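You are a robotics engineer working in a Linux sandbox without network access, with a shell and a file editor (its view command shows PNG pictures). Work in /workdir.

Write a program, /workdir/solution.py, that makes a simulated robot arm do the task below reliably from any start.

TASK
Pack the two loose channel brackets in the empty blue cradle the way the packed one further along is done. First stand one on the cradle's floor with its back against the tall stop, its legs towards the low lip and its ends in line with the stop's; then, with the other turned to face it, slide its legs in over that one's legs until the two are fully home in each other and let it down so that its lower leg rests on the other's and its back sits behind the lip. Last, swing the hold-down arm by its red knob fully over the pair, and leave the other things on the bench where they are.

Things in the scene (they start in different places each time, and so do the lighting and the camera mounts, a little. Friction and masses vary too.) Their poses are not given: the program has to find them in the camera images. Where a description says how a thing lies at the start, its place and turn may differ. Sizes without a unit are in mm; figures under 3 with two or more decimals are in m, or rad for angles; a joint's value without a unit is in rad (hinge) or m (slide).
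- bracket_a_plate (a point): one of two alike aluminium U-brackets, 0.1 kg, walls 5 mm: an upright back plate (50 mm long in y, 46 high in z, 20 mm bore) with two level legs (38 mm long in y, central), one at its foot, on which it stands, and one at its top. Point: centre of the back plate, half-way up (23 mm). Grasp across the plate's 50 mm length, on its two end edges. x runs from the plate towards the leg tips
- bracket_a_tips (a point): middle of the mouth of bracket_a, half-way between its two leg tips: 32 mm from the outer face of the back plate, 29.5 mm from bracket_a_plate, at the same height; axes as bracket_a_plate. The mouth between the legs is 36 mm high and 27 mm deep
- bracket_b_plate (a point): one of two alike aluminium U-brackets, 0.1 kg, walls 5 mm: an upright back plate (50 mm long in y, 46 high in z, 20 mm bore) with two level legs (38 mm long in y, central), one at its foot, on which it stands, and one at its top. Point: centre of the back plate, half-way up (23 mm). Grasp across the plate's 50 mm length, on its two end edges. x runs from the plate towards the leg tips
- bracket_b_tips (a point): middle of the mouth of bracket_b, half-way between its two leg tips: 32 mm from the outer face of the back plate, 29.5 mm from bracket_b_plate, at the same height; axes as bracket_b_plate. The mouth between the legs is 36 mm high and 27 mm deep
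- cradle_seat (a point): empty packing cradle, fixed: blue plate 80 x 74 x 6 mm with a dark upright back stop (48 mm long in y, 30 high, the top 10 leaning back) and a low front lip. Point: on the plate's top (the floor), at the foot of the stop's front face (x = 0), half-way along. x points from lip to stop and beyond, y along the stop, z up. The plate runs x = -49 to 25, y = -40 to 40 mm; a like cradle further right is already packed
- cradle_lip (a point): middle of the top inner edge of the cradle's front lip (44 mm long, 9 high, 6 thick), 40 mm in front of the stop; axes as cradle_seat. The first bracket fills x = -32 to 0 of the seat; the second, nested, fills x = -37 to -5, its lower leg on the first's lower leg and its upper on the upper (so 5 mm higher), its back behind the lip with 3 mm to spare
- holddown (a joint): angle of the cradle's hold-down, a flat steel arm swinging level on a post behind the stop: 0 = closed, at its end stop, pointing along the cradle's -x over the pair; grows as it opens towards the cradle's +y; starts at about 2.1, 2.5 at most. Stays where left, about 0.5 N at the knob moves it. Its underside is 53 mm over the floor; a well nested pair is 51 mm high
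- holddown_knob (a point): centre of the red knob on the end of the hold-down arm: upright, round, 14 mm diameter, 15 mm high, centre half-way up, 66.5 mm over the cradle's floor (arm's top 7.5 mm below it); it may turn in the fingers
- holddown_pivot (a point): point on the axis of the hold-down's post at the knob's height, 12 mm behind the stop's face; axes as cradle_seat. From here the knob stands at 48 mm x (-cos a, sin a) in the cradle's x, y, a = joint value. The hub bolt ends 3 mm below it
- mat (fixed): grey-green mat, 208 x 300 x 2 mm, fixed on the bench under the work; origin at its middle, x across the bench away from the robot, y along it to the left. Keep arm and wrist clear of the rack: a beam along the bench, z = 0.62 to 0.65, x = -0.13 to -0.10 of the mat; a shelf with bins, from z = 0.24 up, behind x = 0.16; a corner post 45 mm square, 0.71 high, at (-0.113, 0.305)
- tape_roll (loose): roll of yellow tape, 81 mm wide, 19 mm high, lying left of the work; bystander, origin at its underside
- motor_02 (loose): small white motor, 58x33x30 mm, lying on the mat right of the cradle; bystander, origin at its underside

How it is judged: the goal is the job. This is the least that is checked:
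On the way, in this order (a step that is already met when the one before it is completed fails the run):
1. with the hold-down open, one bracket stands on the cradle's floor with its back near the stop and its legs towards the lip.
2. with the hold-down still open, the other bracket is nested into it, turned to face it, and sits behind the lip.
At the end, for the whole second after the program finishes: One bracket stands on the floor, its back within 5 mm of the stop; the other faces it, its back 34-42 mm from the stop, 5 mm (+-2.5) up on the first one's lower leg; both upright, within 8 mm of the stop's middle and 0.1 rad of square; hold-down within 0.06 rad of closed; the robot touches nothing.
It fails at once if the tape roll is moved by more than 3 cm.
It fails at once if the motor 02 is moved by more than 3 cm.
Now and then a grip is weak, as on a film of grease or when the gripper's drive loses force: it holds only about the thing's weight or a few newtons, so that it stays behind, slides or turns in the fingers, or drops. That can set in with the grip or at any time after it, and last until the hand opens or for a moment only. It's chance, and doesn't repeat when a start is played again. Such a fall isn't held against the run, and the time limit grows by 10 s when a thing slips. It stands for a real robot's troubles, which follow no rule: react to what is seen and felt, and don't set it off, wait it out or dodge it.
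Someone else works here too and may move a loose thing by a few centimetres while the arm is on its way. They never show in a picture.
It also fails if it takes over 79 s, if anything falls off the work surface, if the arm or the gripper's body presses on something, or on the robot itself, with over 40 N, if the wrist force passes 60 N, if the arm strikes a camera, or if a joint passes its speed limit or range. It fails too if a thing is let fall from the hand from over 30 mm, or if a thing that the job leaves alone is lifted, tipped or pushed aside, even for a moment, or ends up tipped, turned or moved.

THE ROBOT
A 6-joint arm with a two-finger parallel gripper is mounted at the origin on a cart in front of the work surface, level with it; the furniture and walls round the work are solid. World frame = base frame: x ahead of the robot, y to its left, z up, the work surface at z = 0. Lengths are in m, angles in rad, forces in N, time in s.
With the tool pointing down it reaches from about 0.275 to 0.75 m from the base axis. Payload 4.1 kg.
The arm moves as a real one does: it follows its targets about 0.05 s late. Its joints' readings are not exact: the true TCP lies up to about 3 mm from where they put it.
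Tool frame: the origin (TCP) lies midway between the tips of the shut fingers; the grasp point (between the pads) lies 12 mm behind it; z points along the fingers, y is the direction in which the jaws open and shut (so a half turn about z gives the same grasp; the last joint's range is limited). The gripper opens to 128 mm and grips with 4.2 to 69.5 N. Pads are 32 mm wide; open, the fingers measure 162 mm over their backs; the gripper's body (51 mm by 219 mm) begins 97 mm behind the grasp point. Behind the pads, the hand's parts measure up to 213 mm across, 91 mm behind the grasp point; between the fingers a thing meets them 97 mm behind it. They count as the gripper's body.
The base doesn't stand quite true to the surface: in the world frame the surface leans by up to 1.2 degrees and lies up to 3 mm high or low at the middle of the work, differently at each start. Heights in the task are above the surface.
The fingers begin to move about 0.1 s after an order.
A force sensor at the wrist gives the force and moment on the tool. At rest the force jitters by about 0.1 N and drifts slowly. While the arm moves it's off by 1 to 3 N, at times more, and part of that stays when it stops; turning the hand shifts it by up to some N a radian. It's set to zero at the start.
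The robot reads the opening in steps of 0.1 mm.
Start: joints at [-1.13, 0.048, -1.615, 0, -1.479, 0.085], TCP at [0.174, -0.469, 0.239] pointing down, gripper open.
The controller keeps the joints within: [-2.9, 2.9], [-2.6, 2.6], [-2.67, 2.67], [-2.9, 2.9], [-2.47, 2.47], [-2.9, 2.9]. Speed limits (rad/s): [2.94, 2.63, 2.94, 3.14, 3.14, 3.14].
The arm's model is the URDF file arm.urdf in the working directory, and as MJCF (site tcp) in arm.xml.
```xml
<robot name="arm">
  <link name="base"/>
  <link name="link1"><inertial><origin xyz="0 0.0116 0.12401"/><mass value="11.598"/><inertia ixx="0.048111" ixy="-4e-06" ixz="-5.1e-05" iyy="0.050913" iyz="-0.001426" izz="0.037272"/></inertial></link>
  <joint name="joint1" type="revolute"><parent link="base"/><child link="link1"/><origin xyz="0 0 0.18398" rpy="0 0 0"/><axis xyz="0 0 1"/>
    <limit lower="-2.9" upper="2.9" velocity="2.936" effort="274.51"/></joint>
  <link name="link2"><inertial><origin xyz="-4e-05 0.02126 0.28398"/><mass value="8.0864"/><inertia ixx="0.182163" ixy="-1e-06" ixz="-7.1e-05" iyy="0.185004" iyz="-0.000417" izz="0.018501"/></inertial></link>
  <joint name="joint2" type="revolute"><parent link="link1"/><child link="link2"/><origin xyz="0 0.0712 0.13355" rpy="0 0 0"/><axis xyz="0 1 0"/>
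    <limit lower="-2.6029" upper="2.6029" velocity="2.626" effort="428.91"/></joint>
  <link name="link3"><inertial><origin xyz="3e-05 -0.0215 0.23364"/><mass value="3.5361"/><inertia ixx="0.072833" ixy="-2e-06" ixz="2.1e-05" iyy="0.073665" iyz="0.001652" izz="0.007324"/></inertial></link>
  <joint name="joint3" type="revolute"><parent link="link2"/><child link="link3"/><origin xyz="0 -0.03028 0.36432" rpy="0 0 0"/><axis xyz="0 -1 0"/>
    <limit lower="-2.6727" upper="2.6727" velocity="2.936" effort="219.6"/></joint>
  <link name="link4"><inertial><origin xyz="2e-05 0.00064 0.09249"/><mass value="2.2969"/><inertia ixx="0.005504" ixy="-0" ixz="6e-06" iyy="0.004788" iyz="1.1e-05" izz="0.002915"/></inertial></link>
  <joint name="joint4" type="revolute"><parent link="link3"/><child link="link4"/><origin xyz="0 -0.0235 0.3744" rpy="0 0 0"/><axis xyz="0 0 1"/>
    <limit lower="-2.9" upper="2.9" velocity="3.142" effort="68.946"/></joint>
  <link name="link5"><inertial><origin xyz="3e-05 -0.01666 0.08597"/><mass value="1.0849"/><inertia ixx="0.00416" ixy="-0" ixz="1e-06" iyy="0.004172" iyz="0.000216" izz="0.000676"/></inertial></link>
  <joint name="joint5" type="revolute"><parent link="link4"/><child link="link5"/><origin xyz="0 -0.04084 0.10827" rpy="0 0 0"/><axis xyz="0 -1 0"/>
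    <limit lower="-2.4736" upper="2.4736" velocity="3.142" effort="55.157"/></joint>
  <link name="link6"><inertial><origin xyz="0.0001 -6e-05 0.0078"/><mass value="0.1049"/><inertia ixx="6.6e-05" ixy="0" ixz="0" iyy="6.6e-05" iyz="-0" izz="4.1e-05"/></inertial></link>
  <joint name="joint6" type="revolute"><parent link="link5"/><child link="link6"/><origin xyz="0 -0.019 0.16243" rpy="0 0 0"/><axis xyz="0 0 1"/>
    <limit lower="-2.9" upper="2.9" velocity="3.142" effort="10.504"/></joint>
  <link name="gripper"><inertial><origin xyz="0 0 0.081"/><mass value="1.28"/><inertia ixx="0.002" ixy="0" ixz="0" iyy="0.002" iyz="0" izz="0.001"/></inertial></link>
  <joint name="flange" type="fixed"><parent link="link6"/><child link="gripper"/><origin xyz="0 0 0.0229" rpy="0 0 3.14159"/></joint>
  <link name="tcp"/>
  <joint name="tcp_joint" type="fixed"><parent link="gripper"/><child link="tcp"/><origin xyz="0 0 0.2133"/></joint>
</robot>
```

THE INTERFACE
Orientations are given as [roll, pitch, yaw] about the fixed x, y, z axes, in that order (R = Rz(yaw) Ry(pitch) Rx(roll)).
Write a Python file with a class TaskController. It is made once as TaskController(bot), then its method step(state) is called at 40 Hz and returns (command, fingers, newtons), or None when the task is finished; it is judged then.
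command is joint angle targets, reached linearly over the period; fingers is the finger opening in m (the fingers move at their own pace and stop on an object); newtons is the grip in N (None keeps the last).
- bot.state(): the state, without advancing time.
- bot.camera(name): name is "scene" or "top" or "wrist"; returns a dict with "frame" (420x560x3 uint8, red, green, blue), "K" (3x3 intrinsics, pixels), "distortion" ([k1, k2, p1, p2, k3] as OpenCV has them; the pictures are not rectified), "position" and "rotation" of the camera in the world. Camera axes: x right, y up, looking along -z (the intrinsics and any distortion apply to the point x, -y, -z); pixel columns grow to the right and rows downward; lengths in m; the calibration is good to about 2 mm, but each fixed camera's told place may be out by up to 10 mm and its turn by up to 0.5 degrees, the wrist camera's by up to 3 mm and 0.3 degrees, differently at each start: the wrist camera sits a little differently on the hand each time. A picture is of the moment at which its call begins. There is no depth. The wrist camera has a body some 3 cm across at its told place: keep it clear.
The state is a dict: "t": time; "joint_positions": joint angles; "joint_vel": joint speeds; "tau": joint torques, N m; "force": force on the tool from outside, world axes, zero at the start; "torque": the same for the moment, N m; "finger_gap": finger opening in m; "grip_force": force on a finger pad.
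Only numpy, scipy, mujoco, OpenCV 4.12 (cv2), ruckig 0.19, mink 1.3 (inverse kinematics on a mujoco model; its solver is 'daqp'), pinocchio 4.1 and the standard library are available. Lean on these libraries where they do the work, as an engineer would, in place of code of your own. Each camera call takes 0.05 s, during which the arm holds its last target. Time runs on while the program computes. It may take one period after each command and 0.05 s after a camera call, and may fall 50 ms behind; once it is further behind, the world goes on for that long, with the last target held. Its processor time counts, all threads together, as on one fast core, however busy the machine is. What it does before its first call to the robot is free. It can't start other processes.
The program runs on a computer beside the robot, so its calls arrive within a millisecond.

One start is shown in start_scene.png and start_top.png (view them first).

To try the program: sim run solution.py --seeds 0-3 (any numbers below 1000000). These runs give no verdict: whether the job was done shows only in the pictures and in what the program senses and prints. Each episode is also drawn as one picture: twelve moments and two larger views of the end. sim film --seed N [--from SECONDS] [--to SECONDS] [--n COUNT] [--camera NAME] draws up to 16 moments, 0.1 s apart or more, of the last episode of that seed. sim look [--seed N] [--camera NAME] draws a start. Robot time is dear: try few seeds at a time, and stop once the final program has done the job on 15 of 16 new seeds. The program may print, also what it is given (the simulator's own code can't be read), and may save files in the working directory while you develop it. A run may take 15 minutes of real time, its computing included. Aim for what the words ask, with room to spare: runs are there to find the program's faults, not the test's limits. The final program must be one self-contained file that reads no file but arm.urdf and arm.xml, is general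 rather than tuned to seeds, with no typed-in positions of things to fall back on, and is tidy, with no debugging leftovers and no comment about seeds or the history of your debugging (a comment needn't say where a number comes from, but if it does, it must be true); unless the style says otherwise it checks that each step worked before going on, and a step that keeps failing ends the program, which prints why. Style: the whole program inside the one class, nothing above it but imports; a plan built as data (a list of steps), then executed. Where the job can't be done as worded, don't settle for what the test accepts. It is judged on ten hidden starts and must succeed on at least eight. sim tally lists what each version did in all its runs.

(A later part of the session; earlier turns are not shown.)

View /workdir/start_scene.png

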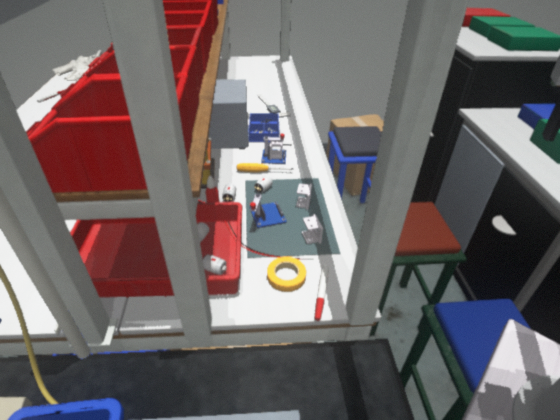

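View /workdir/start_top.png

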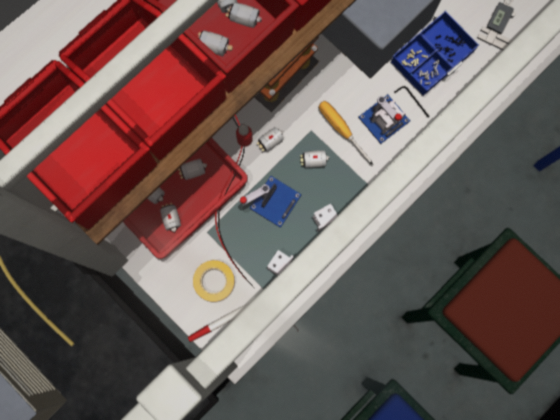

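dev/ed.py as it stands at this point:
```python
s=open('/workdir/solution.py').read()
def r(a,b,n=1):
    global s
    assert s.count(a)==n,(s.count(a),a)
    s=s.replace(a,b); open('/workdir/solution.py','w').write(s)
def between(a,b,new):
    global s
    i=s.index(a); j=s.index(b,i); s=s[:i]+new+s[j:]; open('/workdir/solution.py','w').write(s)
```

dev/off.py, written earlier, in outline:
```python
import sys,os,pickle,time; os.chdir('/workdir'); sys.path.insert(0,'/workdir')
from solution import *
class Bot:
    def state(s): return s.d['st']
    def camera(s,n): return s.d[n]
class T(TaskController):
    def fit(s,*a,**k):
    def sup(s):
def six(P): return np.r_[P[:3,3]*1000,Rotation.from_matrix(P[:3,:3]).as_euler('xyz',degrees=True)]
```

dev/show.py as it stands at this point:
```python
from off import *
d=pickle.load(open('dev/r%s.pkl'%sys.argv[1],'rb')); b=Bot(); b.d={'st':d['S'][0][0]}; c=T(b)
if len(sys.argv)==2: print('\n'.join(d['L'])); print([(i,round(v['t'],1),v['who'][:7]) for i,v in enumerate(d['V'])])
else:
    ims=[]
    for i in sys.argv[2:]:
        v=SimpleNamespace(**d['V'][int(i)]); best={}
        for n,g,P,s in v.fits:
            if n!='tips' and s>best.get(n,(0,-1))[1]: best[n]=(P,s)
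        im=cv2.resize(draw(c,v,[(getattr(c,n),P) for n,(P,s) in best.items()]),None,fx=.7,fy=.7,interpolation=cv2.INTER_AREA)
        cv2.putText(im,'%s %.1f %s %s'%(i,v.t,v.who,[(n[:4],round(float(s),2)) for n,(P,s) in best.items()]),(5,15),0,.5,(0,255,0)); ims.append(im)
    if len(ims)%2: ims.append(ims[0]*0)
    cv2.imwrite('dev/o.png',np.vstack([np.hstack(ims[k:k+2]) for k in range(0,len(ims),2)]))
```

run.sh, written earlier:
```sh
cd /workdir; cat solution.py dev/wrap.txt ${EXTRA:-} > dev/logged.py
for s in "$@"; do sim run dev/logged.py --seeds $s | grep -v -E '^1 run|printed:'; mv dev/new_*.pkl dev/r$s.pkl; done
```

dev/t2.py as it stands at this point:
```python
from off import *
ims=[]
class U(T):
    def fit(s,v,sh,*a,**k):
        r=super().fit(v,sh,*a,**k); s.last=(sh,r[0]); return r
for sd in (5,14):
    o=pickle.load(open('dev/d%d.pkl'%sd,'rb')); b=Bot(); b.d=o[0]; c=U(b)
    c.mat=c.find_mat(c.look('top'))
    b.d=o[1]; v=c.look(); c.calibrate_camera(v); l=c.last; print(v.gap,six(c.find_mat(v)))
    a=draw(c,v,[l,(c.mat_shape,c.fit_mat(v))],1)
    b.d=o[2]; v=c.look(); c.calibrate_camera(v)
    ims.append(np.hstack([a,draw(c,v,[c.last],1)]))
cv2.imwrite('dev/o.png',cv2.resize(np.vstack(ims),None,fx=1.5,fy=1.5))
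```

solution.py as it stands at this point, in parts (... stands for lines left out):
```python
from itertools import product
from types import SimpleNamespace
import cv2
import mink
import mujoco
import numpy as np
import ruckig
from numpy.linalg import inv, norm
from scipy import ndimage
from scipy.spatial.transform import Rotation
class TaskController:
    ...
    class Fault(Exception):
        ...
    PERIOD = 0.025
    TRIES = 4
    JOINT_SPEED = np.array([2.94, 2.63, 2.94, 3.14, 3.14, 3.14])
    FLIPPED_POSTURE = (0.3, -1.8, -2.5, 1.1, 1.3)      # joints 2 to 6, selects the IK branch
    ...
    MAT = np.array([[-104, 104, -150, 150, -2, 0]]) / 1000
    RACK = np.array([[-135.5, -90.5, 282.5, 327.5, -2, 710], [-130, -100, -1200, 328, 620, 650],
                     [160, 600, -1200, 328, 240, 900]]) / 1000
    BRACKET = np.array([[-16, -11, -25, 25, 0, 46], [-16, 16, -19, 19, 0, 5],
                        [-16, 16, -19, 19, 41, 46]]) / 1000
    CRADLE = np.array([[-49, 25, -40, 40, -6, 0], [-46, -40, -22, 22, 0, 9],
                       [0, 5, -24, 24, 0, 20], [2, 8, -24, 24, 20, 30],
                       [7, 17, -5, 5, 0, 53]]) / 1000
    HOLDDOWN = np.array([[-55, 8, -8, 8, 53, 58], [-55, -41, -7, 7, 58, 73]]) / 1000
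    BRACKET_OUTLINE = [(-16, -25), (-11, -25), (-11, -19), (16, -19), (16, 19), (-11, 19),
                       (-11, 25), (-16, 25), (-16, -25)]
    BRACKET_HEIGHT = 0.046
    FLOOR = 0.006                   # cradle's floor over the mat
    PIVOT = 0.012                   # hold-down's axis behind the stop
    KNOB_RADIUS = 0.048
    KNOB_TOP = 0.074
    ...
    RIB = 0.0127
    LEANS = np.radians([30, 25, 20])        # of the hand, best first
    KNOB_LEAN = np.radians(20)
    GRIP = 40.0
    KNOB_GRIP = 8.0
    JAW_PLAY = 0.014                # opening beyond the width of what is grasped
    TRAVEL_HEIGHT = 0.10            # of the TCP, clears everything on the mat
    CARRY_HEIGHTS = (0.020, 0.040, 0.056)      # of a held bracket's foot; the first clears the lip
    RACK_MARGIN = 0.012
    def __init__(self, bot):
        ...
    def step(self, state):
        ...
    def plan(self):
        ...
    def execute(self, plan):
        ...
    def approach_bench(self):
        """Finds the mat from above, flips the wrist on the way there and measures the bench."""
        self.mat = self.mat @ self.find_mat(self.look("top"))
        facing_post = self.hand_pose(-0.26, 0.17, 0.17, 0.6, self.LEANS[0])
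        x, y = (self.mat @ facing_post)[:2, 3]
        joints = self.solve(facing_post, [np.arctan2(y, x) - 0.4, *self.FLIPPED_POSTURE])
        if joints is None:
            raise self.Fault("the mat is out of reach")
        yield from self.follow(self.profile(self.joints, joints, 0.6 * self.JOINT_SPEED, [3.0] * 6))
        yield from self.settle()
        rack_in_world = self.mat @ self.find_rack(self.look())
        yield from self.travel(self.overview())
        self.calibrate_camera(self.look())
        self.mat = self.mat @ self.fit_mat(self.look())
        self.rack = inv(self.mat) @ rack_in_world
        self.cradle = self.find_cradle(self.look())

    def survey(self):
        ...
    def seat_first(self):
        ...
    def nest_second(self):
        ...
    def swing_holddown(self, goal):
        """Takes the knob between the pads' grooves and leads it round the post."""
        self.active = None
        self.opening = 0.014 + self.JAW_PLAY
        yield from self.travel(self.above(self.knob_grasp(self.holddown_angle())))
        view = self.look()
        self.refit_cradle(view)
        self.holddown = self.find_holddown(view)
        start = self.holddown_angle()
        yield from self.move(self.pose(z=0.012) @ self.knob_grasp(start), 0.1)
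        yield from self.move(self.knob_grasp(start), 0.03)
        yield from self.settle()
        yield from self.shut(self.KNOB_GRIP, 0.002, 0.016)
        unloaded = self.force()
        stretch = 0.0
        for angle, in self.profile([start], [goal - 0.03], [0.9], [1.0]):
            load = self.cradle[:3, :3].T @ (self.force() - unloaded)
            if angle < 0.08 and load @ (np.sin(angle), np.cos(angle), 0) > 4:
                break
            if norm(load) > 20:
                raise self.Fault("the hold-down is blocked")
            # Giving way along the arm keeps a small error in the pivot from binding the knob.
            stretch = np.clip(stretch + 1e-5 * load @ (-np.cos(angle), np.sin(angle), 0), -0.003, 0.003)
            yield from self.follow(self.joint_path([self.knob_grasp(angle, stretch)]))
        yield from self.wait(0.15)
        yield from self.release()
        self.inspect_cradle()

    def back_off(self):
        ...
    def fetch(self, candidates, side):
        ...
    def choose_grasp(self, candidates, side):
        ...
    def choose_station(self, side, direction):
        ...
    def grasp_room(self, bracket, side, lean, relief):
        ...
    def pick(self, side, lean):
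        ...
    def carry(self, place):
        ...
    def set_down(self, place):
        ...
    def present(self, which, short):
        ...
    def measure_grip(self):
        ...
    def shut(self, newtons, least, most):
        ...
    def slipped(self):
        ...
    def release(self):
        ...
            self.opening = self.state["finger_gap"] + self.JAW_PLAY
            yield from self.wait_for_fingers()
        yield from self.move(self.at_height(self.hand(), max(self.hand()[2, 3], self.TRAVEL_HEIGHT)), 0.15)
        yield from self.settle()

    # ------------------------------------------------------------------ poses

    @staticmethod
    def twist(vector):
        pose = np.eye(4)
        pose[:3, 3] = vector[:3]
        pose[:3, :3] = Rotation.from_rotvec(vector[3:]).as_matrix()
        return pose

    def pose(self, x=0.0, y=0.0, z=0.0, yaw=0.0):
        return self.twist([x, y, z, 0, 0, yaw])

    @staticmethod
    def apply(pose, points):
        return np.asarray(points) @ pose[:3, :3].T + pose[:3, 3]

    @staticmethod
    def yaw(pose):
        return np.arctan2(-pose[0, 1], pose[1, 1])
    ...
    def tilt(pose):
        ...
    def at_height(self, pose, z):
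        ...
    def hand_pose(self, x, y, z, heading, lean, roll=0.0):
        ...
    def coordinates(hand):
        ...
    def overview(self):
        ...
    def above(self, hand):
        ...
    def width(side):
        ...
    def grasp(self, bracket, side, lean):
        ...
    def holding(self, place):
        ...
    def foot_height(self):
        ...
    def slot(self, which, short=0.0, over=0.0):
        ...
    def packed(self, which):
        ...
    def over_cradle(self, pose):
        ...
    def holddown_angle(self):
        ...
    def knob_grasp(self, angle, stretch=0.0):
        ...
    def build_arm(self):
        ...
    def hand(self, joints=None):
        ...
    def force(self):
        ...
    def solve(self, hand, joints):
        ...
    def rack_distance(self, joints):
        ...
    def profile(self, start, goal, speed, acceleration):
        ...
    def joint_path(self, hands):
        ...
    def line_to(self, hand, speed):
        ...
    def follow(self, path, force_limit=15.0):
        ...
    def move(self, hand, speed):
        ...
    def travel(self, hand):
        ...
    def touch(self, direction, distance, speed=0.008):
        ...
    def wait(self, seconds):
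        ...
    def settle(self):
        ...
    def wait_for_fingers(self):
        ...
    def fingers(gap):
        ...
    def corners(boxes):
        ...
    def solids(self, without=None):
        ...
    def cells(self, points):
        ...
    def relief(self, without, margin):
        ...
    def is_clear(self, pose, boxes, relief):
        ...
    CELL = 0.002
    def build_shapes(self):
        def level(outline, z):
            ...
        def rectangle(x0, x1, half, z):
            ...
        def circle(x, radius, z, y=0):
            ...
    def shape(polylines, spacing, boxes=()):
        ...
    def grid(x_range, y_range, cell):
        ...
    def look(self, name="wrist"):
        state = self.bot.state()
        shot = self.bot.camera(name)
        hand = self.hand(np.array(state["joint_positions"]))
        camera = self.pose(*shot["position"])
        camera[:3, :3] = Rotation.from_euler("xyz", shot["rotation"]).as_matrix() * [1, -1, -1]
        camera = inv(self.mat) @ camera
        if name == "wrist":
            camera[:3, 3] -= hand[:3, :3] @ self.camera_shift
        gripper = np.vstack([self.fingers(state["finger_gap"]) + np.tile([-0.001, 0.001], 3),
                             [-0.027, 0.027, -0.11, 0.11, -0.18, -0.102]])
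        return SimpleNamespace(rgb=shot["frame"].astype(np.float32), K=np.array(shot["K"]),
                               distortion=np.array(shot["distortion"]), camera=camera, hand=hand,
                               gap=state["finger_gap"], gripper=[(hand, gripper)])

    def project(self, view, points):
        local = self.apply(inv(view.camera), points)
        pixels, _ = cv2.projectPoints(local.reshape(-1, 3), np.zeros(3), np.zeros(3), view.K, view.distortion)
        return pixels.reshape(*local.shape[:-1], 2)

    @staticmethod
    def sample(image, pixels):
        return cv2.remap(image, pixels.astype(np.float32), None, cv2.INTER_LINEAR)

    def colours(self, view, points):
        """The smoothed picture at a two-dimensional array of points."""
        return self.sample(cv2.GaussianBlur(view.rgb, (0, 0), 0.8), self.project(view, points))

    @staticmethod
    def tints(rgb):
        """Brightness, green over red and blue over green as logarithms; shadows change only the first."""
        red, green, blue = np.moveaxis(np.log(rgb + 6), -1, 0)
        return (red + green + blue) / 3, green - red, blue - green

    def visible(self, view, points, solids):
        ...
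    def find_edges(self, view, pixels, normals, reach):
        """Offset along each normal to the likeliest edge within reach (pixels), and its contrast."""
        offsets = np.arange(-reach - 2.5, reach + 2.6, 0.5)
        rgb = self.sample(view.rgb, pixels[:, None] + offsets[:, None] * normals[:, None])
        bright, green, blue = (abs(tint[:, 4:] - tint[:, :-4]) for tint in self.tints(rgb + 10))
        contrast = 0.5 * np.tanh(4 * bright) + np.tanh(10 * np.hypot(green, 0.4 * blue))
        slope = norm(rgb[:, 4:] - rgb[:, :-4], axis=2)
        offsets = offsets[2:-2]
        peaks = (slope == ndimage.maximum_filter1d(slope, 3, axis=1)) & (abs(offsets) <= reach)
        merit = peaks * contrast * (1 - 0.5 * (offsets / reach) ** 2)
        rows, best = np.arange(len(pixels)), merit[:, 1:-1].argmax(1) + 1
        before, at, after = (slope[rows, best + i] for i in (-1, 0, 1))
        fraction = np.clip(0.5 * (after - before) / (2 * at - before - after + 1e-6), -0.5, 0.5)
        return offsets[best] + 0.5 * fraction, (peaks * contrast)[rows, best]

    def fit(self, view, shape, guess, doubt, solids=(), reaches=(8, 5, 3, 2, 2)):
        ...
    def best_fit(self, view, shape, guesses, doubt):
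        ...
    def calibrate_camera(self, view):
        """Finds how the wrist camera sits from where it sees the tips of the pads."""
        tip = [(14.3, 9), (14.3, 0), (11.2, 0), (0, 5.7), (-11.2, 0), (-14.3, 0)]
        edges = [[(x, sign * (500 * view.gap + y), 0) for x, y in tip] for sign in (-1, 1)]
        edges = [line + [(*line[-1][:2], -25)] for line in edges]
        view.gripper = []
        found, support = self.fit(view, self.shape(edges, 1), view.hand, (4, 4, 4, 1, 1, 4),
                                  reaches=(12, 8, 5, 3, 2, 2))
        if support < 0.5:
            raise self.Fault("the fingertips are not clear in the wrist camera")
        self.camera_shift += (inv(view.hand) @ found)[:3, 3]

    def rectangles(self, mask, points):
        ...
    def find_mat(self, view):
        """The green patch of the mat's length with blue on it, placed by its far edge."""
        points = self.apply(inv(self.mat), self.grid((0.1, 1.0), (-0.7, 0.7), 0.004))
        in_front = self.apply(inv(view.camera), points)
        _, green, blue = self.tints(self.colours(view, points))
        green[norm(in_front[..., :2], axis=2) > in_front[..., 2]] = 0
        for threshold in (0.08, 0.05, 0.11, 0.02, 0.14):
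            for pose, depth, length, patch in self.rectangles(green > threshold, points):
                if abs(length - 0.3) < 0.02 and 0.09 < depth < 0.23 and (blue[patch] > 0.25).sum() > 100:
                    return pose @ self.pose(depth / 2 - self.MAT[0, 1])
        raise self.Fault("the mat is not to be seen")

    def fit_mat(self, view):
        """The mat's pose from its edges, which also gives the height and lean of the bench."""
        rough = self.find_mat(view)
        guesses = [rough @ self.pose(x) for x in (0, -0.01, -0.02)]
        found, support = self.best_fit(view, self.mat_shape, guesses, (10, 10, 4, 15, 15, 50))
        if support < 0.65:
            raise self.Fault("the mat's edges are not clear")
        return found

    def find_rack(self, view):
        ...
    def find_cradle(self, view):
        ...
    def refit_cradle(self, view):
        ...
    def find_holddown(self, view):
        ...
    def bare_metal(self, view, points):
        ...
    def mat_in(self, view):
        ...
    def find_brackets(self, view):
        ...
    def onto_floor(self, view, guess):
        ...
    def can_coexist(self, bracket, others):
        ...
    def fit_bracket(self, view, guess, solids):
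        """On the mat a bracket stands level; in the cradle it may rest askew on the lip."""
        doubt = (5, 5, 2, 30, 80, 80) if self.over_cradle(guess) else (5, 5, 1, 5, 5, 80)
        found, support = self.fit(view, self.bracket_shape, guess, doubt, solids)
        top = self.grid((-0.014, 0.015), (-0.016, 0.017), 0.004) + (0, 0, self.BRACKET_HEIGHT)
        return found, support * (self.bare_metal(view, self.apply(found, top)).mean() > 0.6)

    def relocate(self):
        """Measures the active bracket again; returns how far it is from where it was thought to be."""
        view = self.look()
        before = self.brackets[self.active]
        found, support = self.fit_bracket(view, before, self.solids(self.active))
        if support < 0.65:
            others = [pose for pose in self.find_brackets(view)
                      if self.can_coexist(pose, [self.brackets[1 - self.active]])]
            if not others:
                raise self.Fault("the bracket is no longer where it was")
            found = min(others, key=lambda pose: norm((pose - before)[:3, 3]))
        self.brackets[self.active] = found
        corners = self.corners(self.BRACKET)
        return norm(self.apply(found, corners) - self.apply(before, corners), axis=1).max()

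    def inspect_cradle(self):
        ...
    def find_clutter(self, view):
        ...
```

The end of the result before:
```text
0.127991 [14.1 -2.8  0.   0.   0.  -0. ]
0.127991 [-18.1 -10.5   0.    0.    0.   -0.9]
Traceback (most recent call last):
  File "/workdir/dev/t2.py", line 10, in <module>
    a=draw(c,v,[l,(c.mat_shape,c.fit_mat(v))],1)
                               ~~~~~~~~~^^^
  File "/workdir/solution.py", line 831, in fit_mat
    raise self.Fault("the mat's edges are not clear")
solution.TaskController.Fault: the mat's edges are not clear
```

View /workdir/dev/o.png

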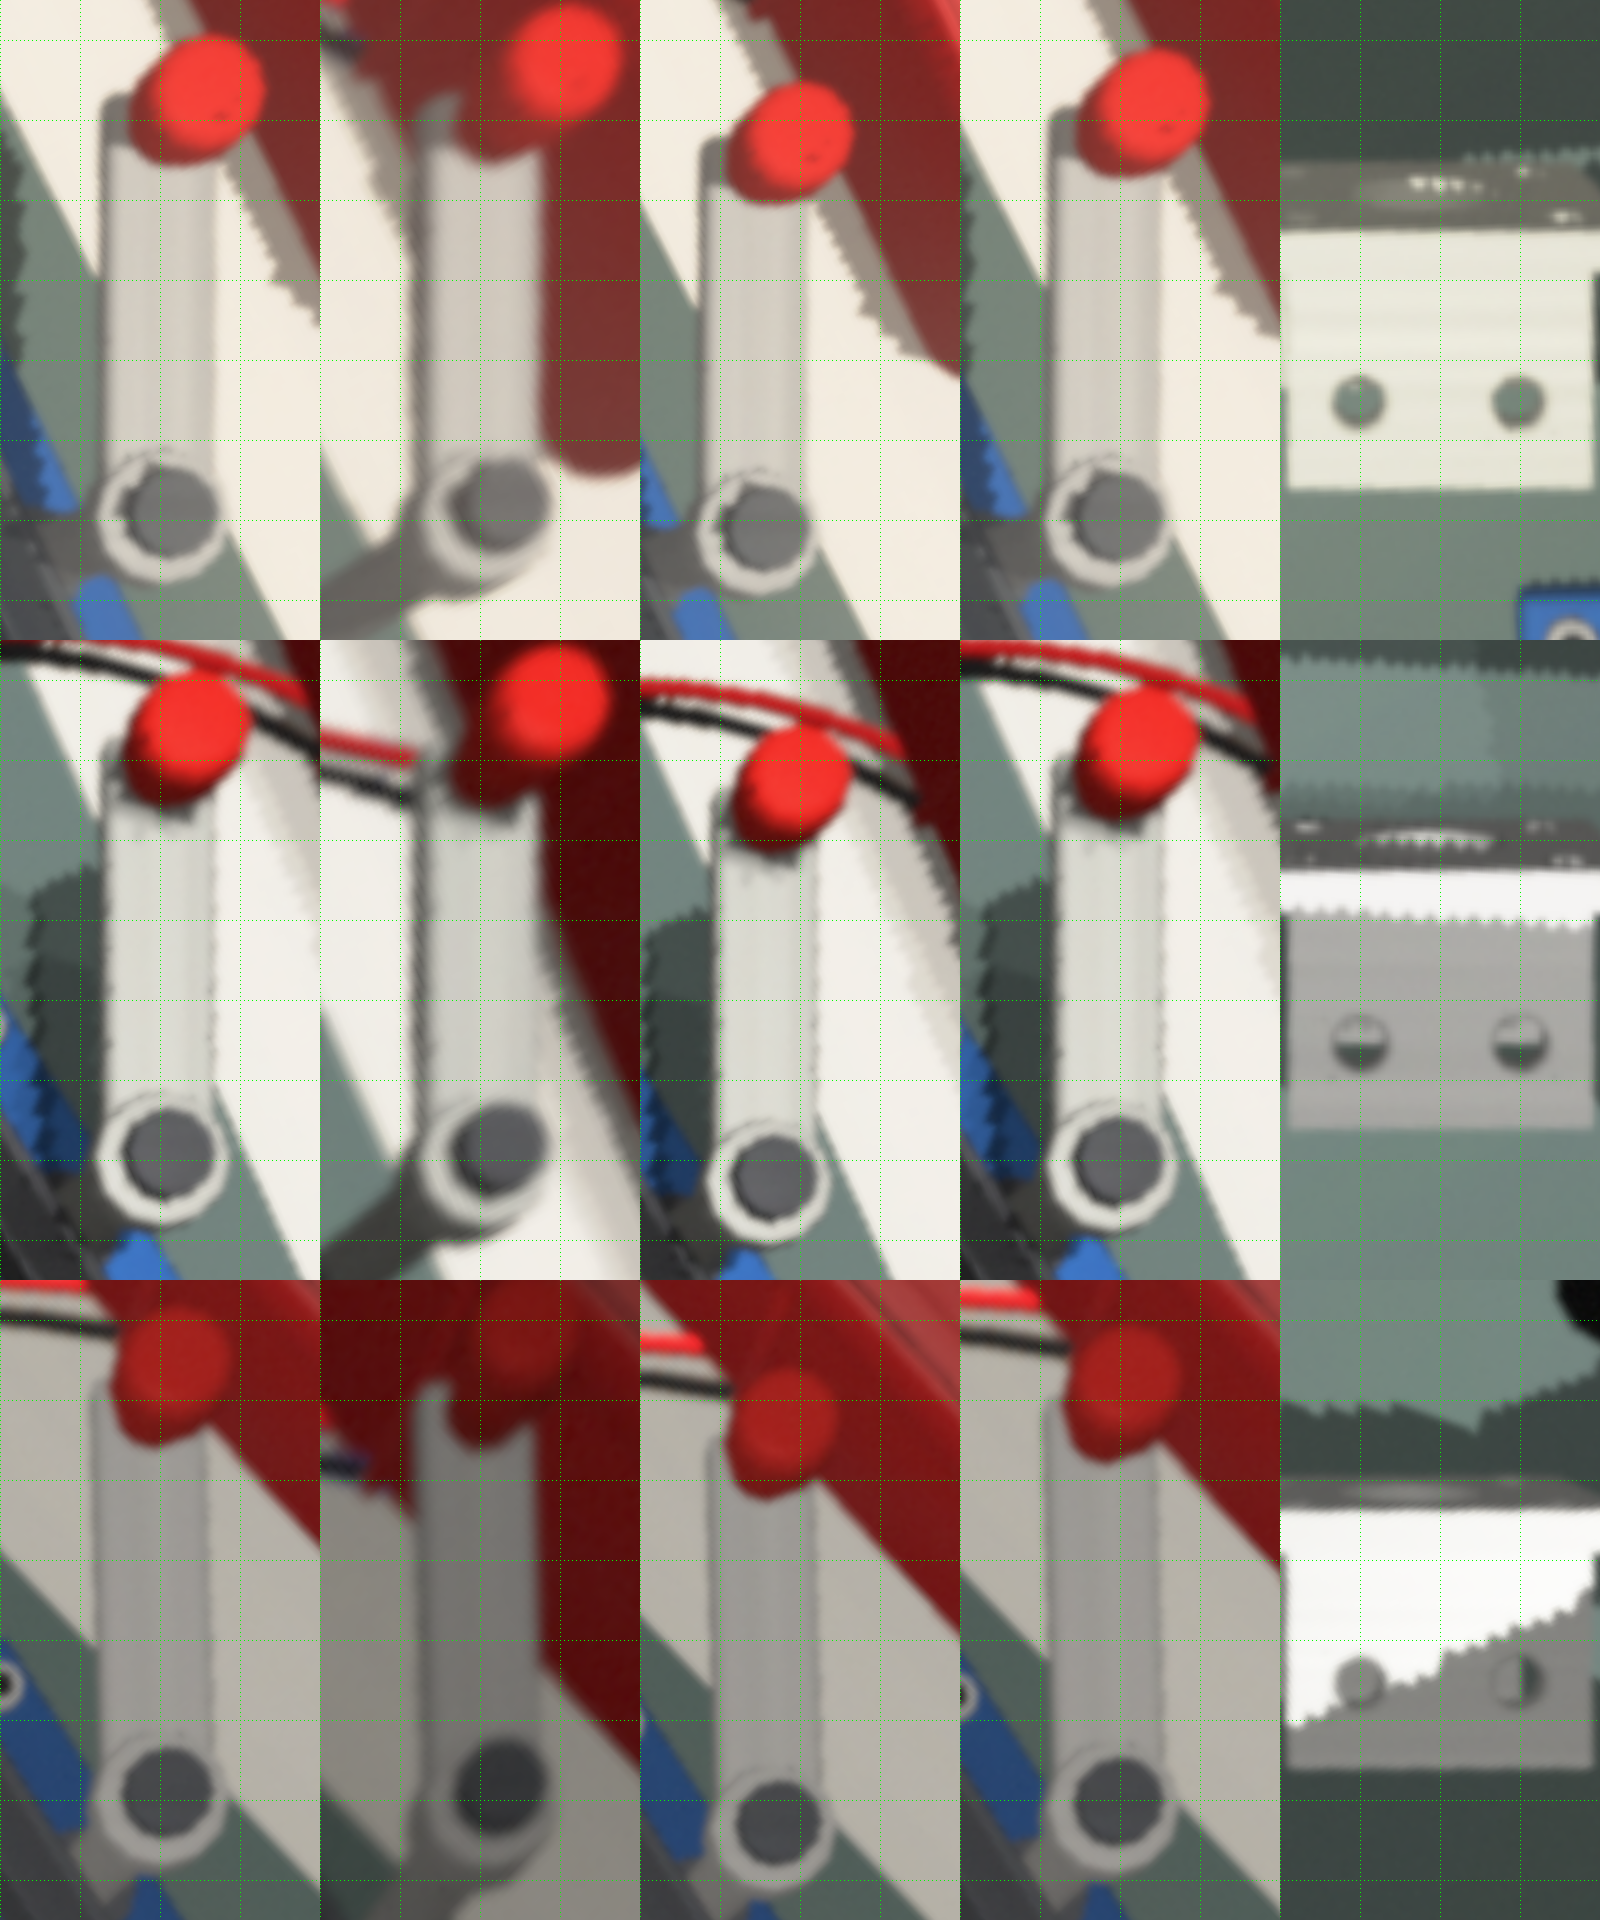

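```bash
cd /workdir; sed -i 's/c.fit_mat(v)/c.fit_mat(c.look())/' dev/t2.py; python dev/t2.py && echo OK
```

```text
0.127991 [14.1 -2.8  0.   0.   0.  -0. ]
0.127991 [-18.1 -10.5   0.    0.    0.   -0.9]
OK
```

View /workdir/dev/o.png

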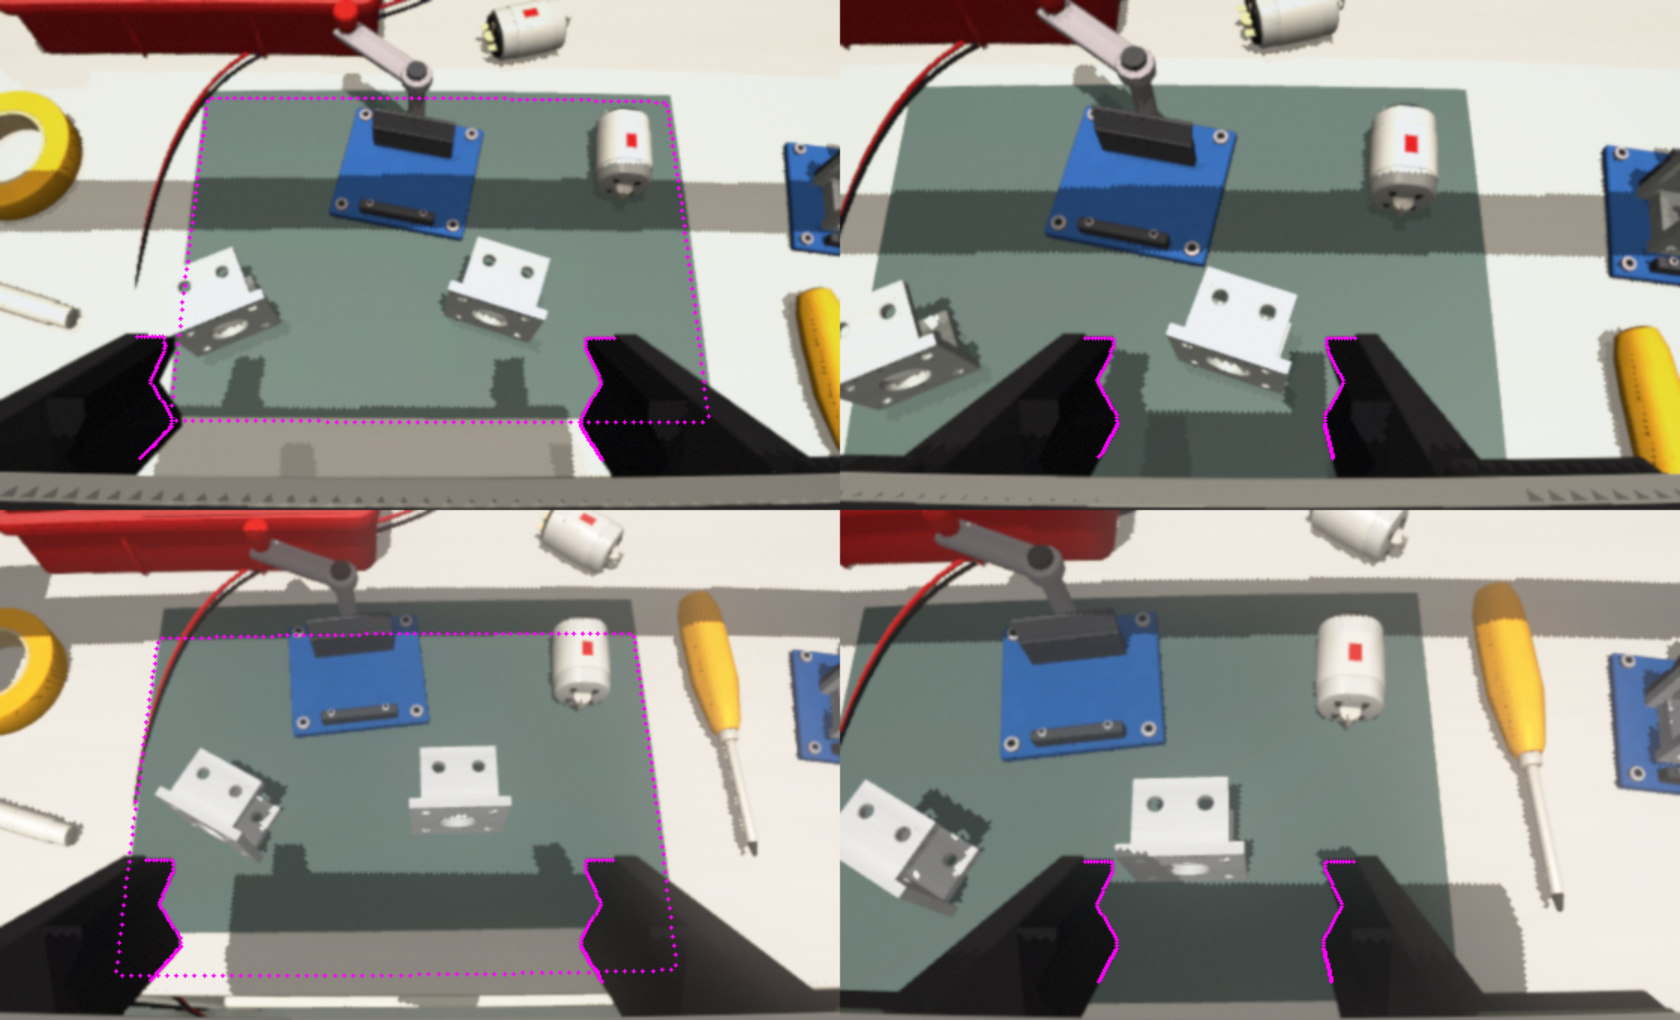

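```bash
cd /workdir/dev; python - <<'E'
from ed import *
r('''        offsets = offsets[2:-2]
''','''        contrast *= np.clip((slope - 6) / 10, 0, 1)         # in the dark, ratios are mostly noise
        offsets = offsets[2:-2]
''')
between('        found, support = self.fit(view, self.shape(edges, 1)','            raise self.Fault("the fingertips','''        guesses = [view.hand @ self.pose(x, y) for x, y in product((-0.0025, 0, 0.0025), repeat=2)]
        found, support = self.best_fit(view, self.shape(edges, 1), guesses, (4, 4, 4, 1, 1, 4))
        if support < 0.65:
''')
between('        in_front = self','        raise self.Fault("the mat is not to be seen")','''        local = self.apply(inv(view.camera), points)
        seen = norm(local[..., :2], axis=2) < local[..., 2]
        seen[seen] = self.visible(view, points[seen], view.gripper)
        _, green, blue = self.tints(self.colours(view, points))
        for threshold in np.arange(0.16, -0.05, -0.02):
            for pose, depth, length, patch in self.rectangles(seen & (green > threshold), points):
                if (abs(length - 0.3) < 0.02 and 0.09 < depth < 0.23 and (blue[patch] > 0.25).sum() > 100
                        and np.median(green[patch]) > threshold + 0.065):
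                    return pose @ self.pose(depth / 2 - self.MAT[0, 1])
''')
r("seen[seen] = self.vis","seen[seen.copy()] = self.vis")
r("for x in (0, -0.01, -0.02)]","for x in (0, -0.01, 0.01)]")
E
cd ..; python dev/off.py | grep -E '==|shift|br|mat|grasp|path|hd' | cut -c1-220
```

```text
== 1 top [ 643.5 -118.5    0.     0.     0.    45. ] 0.27
 shift [-1.4 -1.3 -1.3] [0.84, 0.84, 0.84, 0.84, 0.84, 0.84, 0.84, 0.84, 0.84]
 mat [ 656.1 -128.     2.     0.3    0.8   45.4] [0.94, 0.53, 0.95]
 br [array([-40.1, -33. ,   0.5,   0. ,   0. ,  -3.1]), array([-36. ,  78.7,   0.4,   0. ,   0. ,   2.5])] [0.27, 0.2, 0.97, 0.27, 0.2, 0.9] 0.33
 hd 2.018 [0.32, 0.27, 0.42, 0.92, 0.92, 0.92, 0.92, 0.29]
 grasp 0 0 [-40.  -30.    0.    0.    0.  -47.9] 0.01 0.0 [[0.085, -1, -1, -1], [0.083, -1, -1, -1]]
 shift66 [ 0.3 -0.   0.2] [0.8, 0.81, 0.8, 0.8, 0.8, 0.8, 0.79, 0.8, 0.8]
== 2 top [ 651.5 -126.5    0.     0.     0.    45. ] 0.27
 shift [-1.9  1.4 -0.5] [0.89, 0.88, 0.89, 0.89, 0.87, 0.87, 0.21, 0.89, 0.88]
 mat [ 647.  -127.5    0.5    0.2   -0.7   44.2] [0.95, 0.49, 0.95]
 br [array([-39.6, -42.8,   0.5,   0. ,   0. , -24.1]), array([-41. , 103.3,   0.3,   0. ,   0.1,   9. ])] [0.29, 0.35, 0.99, 0.29, 0.35, 0.21, 0.88] 0.35
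 hd 2.115 [0.31, 0.34, 0.33, 0.28, 0.51, 0.53, 0.58, 0.61, 0.61]
 grasp 0 0 [-55.  -45.    0.    0.    0.  -47.9] 0.02 0.01 [[0.099, 0.012, -1, -1], [0.069, -1, -1, -1]]
 shift66 [ 0.  -0.1  0.3] [0.86, 0.86, 0.86, 0.87, 0.86, 0.86, 0.88, 0.87, 0.88]
== 5 top [ 668.2 -139.6    0.     0.     0.    44. ] 0.27
 shift [ 2.4  1.6 -0.1] [0.23, 0.54, 0.91, 0.39, 0.92, 0.92, 0.92, 0.92, 0.91]
 mat [ 673.1 -138.6   -0.4    0.5   -0.6   44.4] [0.93, 0.51, 0.66]
 br [array([-38.9, -30.4,   0.5,   0. ,   0. , -18.2]), array([-126.6,  -33.3,   -0. ,    0. ,    0. ,  180. ])] [0.15, 0.28, 0.98, 0.15, 0.28, 0.19, 0.38, 0.18, 0.83, 0.86] 0.4
 hd 2.034 [0.36, 0.34, 0.34, 0.28, 0.36, 0.93, 0.93, 0.91, 0.88]
Traceback (most recent call last):
  File "/workdir/dev/off.py", line 33, in <module>
    c.active,sd_,ln=c.choose_grasp(range(2),2); t1=time.process_time();print(' grasp',c.active,sd_,six(c.choose_station(sd_,1)),round(t1-t,2),round(time.process_time()-t1,2),[[round(c.grasp_room(c.brackets[i],k,ln,c.relief(i,.002)),3) for k in range(4)] for i in (0,1)])
                                                                                                       ~~~~~~~~~~~~~~~~^^^^^^^
  File "/workdir/solution.py", line 258, in choose_station
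    raise self.Fault("there is no free place to turn the bracket")
solution.TaskController.Fault: there is no free place to turn the bracket
```

```bash
cd /workdir/dev; python - <<'E'
from ed import *
between('        top = self.grid((-0.014','    def relocate','''        top = self.apply(found, self.grid((-0.014, 0.015), (-0.016, 0.017), 0.004) + (0, 0, self.BRACKET_HEIGHT))
        shows = self.bare_metal(view, top).ravel() & self.visible(view, top.reshape(-1, 3), view.gripper)
        return found, support * (shows.mean() > 0.6)

''')
r('''        start = self.holddown_angle()
''','''        start = self.holddown_angle()
        yield from self.move(self.at_height(self.knob_grasp(start), self.TRAVEL_HEIGHT), 0.15)
''')
r('''        yield from self.move(self.pose(z=0.012) @ self.knob_grasp(start), 0.1)
        yield from self.move(self.knob_grasp(start), 0.03)''','''        yield from self.move(self.knob_grasp(start), 0.04)''')
between('    def colours','    @staticmethod\n    def tints','''    def colours(self, view, points):
        """The smoothed picture at a two-dimensional array of points."""
        return self.sample(view.smooth, self.project(view, points))

''')
r('''        return SimpleNamespace(rgb=shot["frame"].astype(np.float32), K=''','''        rgb = shot["frame"].astype(np.float32)
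        return SimpleNamespace(rgb=rgb, smooth=cv2.GaussianBlur(rgb, (0, 0), 0.8), K=''')
E
cd ..; python dev/off.py | grep -E '==|shift|br|mat|grasp|path|hd' | sed 's/array//g'| cut -c1-120
```

```text
== 1 top [ 643.5 -118.5    0.     0.     0.    45. ] 0.24
 shift [-1.4 -1.3 -1.3] [0.84, 0.84, 0.84, 0.84, 0.84, 0.84, 0.84, 0.84, 0.84]
 mat [ 656.1 -128.     2.     0.3    0.8   45.4] [0.94, 0.53, 0.95]
 br [([-40.1, -33. ,   0.5,   0. ,   0. ,  -3.1]), ([-36. ,  78.7,   0.4,   0. ,   0. ,   2.5])] [0.27, 0.2, 0.97, 0.27,
 hd 2.018 [0.32, 0.27, 0.42, 0.92, 0.92, 0.92, 0.92, 0.29]
 grasp 0 0 [-40.  -30.    0.    0.    0.  -47.9] 0.01 0.0 [[0.085, -1, -1, -1], [0.083, -1, -1, -1]]
 shift66 [ 0.3 -0.   0.2] [0.8, 0.81, 0.8, 0.8, 0.8, 0.8, 0.79, 0.8, 0.8]
== 2 top [ 651.5 -126.5    0.     0.     0.    45. ] 0.23
 shift [-1.9  1.4 -0.5] [0.89, 0.88, 0.89, 0.89, 0.87, 0.87, 0.21, 0.89, 0.88]
 mat [ 647.  -127.5    0.5    0.2   -0.7   44.2] [0.95, 0.49, 0.95]
 br [([-39.6, -42.8,   0.5,   0. ,   0. , -24.1]), ([-41. , 103.3,   0.3,   0. ,   0.1,   9. ])] [0.29, 0.35, 0.99, 0.29
 hd 2.115 [0.31, 0.34, 0.33, 0.28, 0.51, 0.53, 0.58, 0.61, 0.61]
 grasp 0 0 [-55.  -45.    0.    0.    0.  -47.9] 0.01 0.01 [[0.099, 0.012, -1, -1], [0.069, -1, -1, -1]]
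 shift66 [ 0.  -0.1  0.3] [0.86, 0.86, 0.86, 0.87, 0.86, 0.86, 0.88, 0.87, 0.88]
== 5 top [ 668.2 -139.6    0.     0.     0.    44. ] 0.25
 shift [ 2.4  1.6 -0.1] [0.23, 0.54, 0.91, 0.39, 0.92, 0.92, 0.92, 0.92, 0.91]
 mat [ 673.1 -138.6   -0.4    0.5   -0.6   44.4] [0.93, 0.51, 0.66]
 br [([-38.9, -30.4,   0.5,   0. ,   0. , -18.2]), ([-46.4, 119.5,   0.3,   0. ,   0. ,  24. ])] [0.15, 0.28, 0.98, 0.15
 hd 2.034 [0.36, 0.34, 0.34, 0.28, 0.36, 0.93, 0.93, 0.91, 0.88]
 grasp 0 0 [-40.  -30.    0.    0.    0.  -47.9] 0.02 0.0 [[0.105, -1, -1, -1], [0.082, -1, -1, -1]]
 shift66 [ 0.2 -0.1  0.1] [0.89, 0.89, 0.89, 0.89, 0.89, 0.89, 0.89, 0.9, 0.89]
== 6 top [ 664.5 -123.5    0.     0.     0.    45. ] 0.25
 shift [ 0.1  1.7 -3.5] [0.98, 0.98, 0.97, 0.99, 0.97, 0.98, 0.96, 0.98, 0.98]
 mat [ 665.1 -119.1    3.6    0.5    0.3   44.8] [0.97, 0.9, 0.38]
 br [([-46.6, -18.6,   0.3,  -0. ,  -0. ,  24. ]), ([-34.2,  86.9,   0.5,   0. ,   0. ,  19.7])] [0.21, 0.4, 0.88, 0.21,
 hd 1.94 [0.36, 0.94, 0.92]
 grasp 1 0 [-40.   60.    0.    0.    0.  -47.9] 0.02 0.02 [[0.073, -1, -1, -1], [0.102, -1, -1, -1]]
 shift66 [0.  0.  0.1] [0.89, 0.9, 0.9, 0.89, 0.89, 0.9, 0.88, 0.9, 0.89]
== 7 top [ 649.5 -132.5    0.     0.     0.    45. ] 0.22
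 shift [-0.1  0.1 -1.8] [0.97, 0.95, 0.97, 0.97, 0.95, 0.97, 0.9, 0.9, 0.97]
 mat [ 649.  -129.6    1.8    0.    -0.8   44.7] [0.95, 0.55, 0.95]
 br [([-41.4, -43. ,   0.3,   0. ,  -0. ,   3.4]), ([-31.9,  89.8,   0.4,   0. ,   0. , -15.3])] [0.25, 0.28, 0.8, 0.92,
 hd 2.137 [0.27, 0.83, 0.83, 0.81, 0.29, 0.26, 0.26]
 grasp 0 0 [-70.  -45.    0.    0.    0.  -47.9] 0.01 0.02 [[0.061, -1, -1, -1], [0.037, -1, -1, -1]]
 shift66 [ 0.  -0.1  0.4] [0.86, 0.87, 0.86, 0.85, 0.87, 0.87, 0.86, 0.86, 0.87]
Traceback (most recent call last):
  File "/workdir/dev/off.py", line 25, in <module>
    c.mat=c.find_mat(c.look('top')); print('==',sd,'top',six(c.mat),round(time.process_time()-t,2))
          ~~~~~~~~~~^^^^^^^^^^^^^^^
  File "/workdir/solution.py", line 827, in find_mat
    raise self.Fault("the mat is not to be seen")
solution.TaskController.Fault: the mat is not to be seen
```

```bash
cd /workdir; cat > dev/t2.py <<'E'
from off import *
for sd in (8,14,1,10):
    o=pickle.load(open('dev/d%d.pkl'%sd,'rb')); b=Bot(); b.d=o[0]; c=T(b)
    for i,n in ((0,'top'),(1,'wrist')):
        b.d=o[i]; v=c.look(n); P=c.grid((0.1,1),(-.7,.7),.004); _,g,bl=c.tints(c.colours(v,P))
        l=c.apply(inv(v.camera),P); seen=(norm(l[...,:2],axis=2)<l[...,2])&c.visible(v,P.reshape(-1,3),v.gripper).reshape(g.shape)
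        print(sd,n,[(round(float(t),2),round(d*1000),round(L*1000),round(float(np.median(g[p])),2)) for t in np.arange(.16,-.05,-.02) for _,d,L,p in c.rectangles(seen&(g>t),P) if (bl[p]>.25).sum()>100 and .2<L<.5 and norm(_[:2,3]-(.66,-.12))<.15])
E
python dev/t2.py
```

```text
8 top [(0.06, 153, 291, 0.08), (0.04, 156, 297, 0.07), (0.02, 158, 300, 0.07)]
8 wrist [(0.1, 158, 288, 0.11), (0.08, 204, 300, 0.1), (0.06, 204, 300, 0.1), (0.04, 206, 300, 0.1), (0.02, 209, 303, 0.1)]
14 top [(0.1, 139, 288, 0.11), (0.08, 142, 293, 0.11), (0.06, 144, 294, 0.11), (0.04, 144, 294, 0.11), (0.02, 146, 298, 0.11), (0.0, 148, 299, 0.11), (-0.02, 150, 300, 0.11)]
14 wrist [(0.12, 179, 253, 0.13), (0.1, 187, 294, 0.13), (0.08, 190, 297, 0.12), (0.06, 201, 297, 0.12), (0.04, 206, 300, 0.12), (0.02, 208, 301, 0.12), (0.0, 209, 303, 0.12), (-0.02, 217, 413, 0.12)]
1 top [(0.1, 153, 286, 0.11), (0.08, 156, 288, 0.11), (0.06, 156, 291, 0.11), (0.04, 158, 291, 0.11), (0.02, 161, 294, 0.11), (0.0, 161, 294, 0.11), (-0.02, 161, 297, 0.11)]
1 wrist [(0.12, 103, 212, 0.13), (0.1, 181, 269, 0.11), (0.08, 204, 291, 0.11), (0.06, 204, 297, 0.11), (0.04, 204, 297, 0.11), (0.02, 206, 300, 0.11), (0.0, 206, 303, 0.11), (-0.02, 206, 303, 0.11)]
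10 top [(0.06, 139, 288, 0.09), (0.04, 141, 291, 0.08), (0.02, 144, 294, 0.08), (0.0, 146, 296, 0.08), (-0.02, 147, 300, 0.08)]
10 wrist [(0.12, 204, 294, 0.13), (0.1, 203, 297, 0.13), (0.08, 204, 297, 0.13), (0.06, 204, 297, 0.13), (0.04, 204, 297, 0.13), (0.02, 205, 300, 0.13), (0.0, 206, 300, 0.13), (-0.02, 243, 498, 0.13)]
```

```bash
cd /workdir/dev; python - <<'E'
from ed import *
between('        for threshold in np.arange(0.16','        raise self.Fault("the mat is not to be seen")','''        # The light's colour varies, so the threshold is raised until the mat has parted from the bench.
        sightings = 0
        for threshold in np.arange(-0.08, 0.2, 0.015):
            for pose, depth, length, patch in self.rectangles(seen & (green > threshold), points):
                if abs(length - 0.3) < 0.015 and 0.09 < depth < 0.22 and (blue[patch] > 0.25).sum() > 100:
                    sightings += 1
                    if sightings == 2:
                        return pose @ self.pose(depth / 2 - self.MAT[0, 1])
''')
E
cd ..; python dev/off.py | grep -E '==|br|mat|grasp|path|hd' | sed 's/array//g'| cut -c1-110 | tail -34
```

```text
== 8 top [ 654.5 -125.5    0.     0.     0.    45. ] 0.26
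 mat [ 656.  -120.     1.5   -0.1    0.4   44.9] [0.97, 0.44, 0.49]
 br [([-43.4, -57.9,   0.7,  -0. ,   0.1, -16.6]), ([-43.9,  93. ,   0.4,   0. ,  -0. ,  -5.2])] [0.34, 0.28, 
 hd 2.062 [0.36, 0.28, 0.41, 0.33, 0.37, 0.92, 0.91, 0.87]
 grasp 0 0 [-40.  -60.    0.    0.    0.  -47.9] 0.01 0.0 [[0.095, -1, -1, -1], [0.057, -1, -1, -1]]
== 10 top [ 662.5 -149.5    0.     0.     0.    45. ] 0.24
 mat [ 666.1 -151.6    2.5    0.7    0.2   44.5] [0.98, 0.98, 0.98]
 br [([-37.5, -25.3,   0.4,  -0. ,   0. ,  29.9]), ([-38.4, 108.7,   0.4,   0. ,   0. , -11. ])] [0.11, 0.26, 
 hd 2.123 [0.39, 0.4, 0.89, 0.89, 0.24, 0.32, 0.27]
 grasp 0 0 [-55.  -30.    0.    0.    0.  -47.9] 0.02 0.01 [[0.052, -1, -1, -1], [0.028, -1, -1, -1]]
== 11 top [ 647.5 -126.5    0.     0.     0.    45. ] 0.23
 mat [ 662.5 -125.4   -0.4   -0.8   -0.    44.2] [0.97, 0.39, 0.97]
 br [([-28.9, 100.1,   0.2,   0. ,   0. ,   0.9]), ([-34.8, -44.6,   0.3,  -0. ,   0. ,  20. ])] [0.26, 0.24, 
 hd 2.019 [0.32, 0.33, 0.22, 0.24, 0.31, 0.77, 0.74, 0.73, 0.76]
 grasp 1 0 [-40.  -45.    0.    0.    0.  -47.9] 0.01 0.0 [[0.06, -1, -1, -1], [0.068, -1, -1, -1]]
== 13 top [ 666.5 -109.5    0.     0.     0.    45. ] 0.26
 mat [ 660.3 -112.6    2.2    0.4    0.    44.4] [0.93, 0.93, 0.93]
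 br [([-44.5, -46.1,   0.4,   0. ,   0. ,  -6.5]), ([-30.5, 118.4,   0.2,   0. ,   0. ,  22.2])] [0.21, 0.15, 
 hd 1.911 [0.36, 0.39, 0.29, 0.34, 0.41, 0.8, 0.78]
 grasp 0 0 [-40.  -45.    0.    0.    0.  -47.9] 0.02 0.0 [[0.093, -1, -1, -1], [0.078, -1, -1, -1]]
== 14 top [ 652.7 -109.9    0.     0.     0.    45.8] 0.17
 mat [ 656.4 -118.9    2.3   -0.6   -0.2   45.3] [0.97, 0.41, 0.97]
 br [([-34.2, -33.2,   0.4,   0. ,   0. ,   0.5]), ([-39.5,  90. ,   0.2,   0. ,  -0. , -30.2])] [0.27, 0.17, 
 hd 2.094 [0.38, 0.35, 0.31, 0.37, 0.37, 0.57, 0.56, 0.57, 0.33]
 grasp 1 1 [ -55.    75.     0.     0.     0.  -137.9] 0.01 0.02 [[0.069, -1, -1, -1], [0.021, 0.034, -1, -1]]
path [-1.13  0.05 -1.62  0.   -1.48  0.08] [-0.59  0.09  0.24] 0.16639937631114615
path [-1.12  0.05 -1.65 -0.35 -1.1   0.16] [-0.74 -0.    0.28] 0.16601827297262467
path [-1.11  0.06 -1.68 -0.7  -0.71  0.23] [-0.81 -0.12  0.39] 0.16561783193757829
path [-1.09  0.06 -1.71 -1.05 -0.33  0.3 ] [-0.76 -0.24  0.49] 0.16519830694153692
path [-1.08  0.07 -1.75 -1.4   0.05  0.37] [-0.61 -0.32  0.53] 0.16475996127416345
path [-1.07  0.07 -1.78 -1.75  0.43  0.44] [-0.43 -0.32  0.47] 0.16430306796178568
path [-1.06  0.07 -1.81 -2.1   0.82  0.51] [-0.28 -0.22  0.35] 0.16382790995678506
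path [-1.04  0.08 -1.85 -2.45  1.2   0.58] [-0.23 -0.04  0.23] 0.16333478033388302
path [-1.03  0.08 -1.88 -2.8   1.58  0.65] [-0.26  0.17  0.17] 0.1628239824933583
```

```bash
cd /workdir; sed -i 's/hand_pose(-0.26, 0.17, 0.17, 0.6, self/hand_pose(-0.25, 0.18, 0.17, 0.45, self/' solution.py; bash dev/run.sh 1; python dev/show.py 1
```

```text
seed 1: stopped at 48.38 s: the program stopped with an error, or used up its computing time (48.38 s, 1.45 s of it while the program computed)
  peaks (forces smoothed over 0.04 s; joint_speed as a share of its limit): {'wrist_N': 21.97, 'joint_speed': 0.6}
    Traceback (most recent call last):
      File "/workdir/dev/logged.py", line 997, in step
        _pk.dump(dict(L=s.L,S=s.S,mat=s.mat,V=[{**vars(v),'rgb':v.rgb.astype('u1')} for v in s.V]),open('/workdir/dev/new_%d.pkl'%(time.time()*1000%1e9),'wb'))
        ~~~~~~~~^^^^^^^^^^^^^^^^^^^^^^^^^^^^^^^^^^^^^^^^^^^^^^^^^^^^^^^^^^^^^^^^^^^^^^^^^^^^^^^^^^^^^^^^^^^^^^^^^^^^^^^^^^^^^^^^^^^^^^^^^^^^^^^^^^^^^^^^^^^^^^^
    OSError: [Errno 27] File too large
    4.2 s, go to the bench: done
    5.3 s, find the brackets: done
    12.5 s, seat the first bracket: the hand met something on its way
    16.7 s, find the brackets: done
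    22.5 s, seat the first bracket: the way is out of the arm's reach
    27.1 s, find the brackets: done
    32.9 s, seat the first bracket: the way is out of the arm's reach
    37.7 s, find the brackets: done
    45.9 s, seat the first bracket: the hand met something on its way
    giving up: could not seat the first bracket in 4 tries
seed 1 drawn, picture: /workdir/pics/film_17_1.png
Traceback (most recent call last):
  File "/workdir/dev/show.py", line 2, in <module>
    d=pickle.load(open('dev/r%s.pkl'%sys.argv[1],'rb')); b=Bot(); b.d={'st':d['S'][0][0]}; c=T(b)
_pickle.UnpicklingError: pickle data was truncated
```

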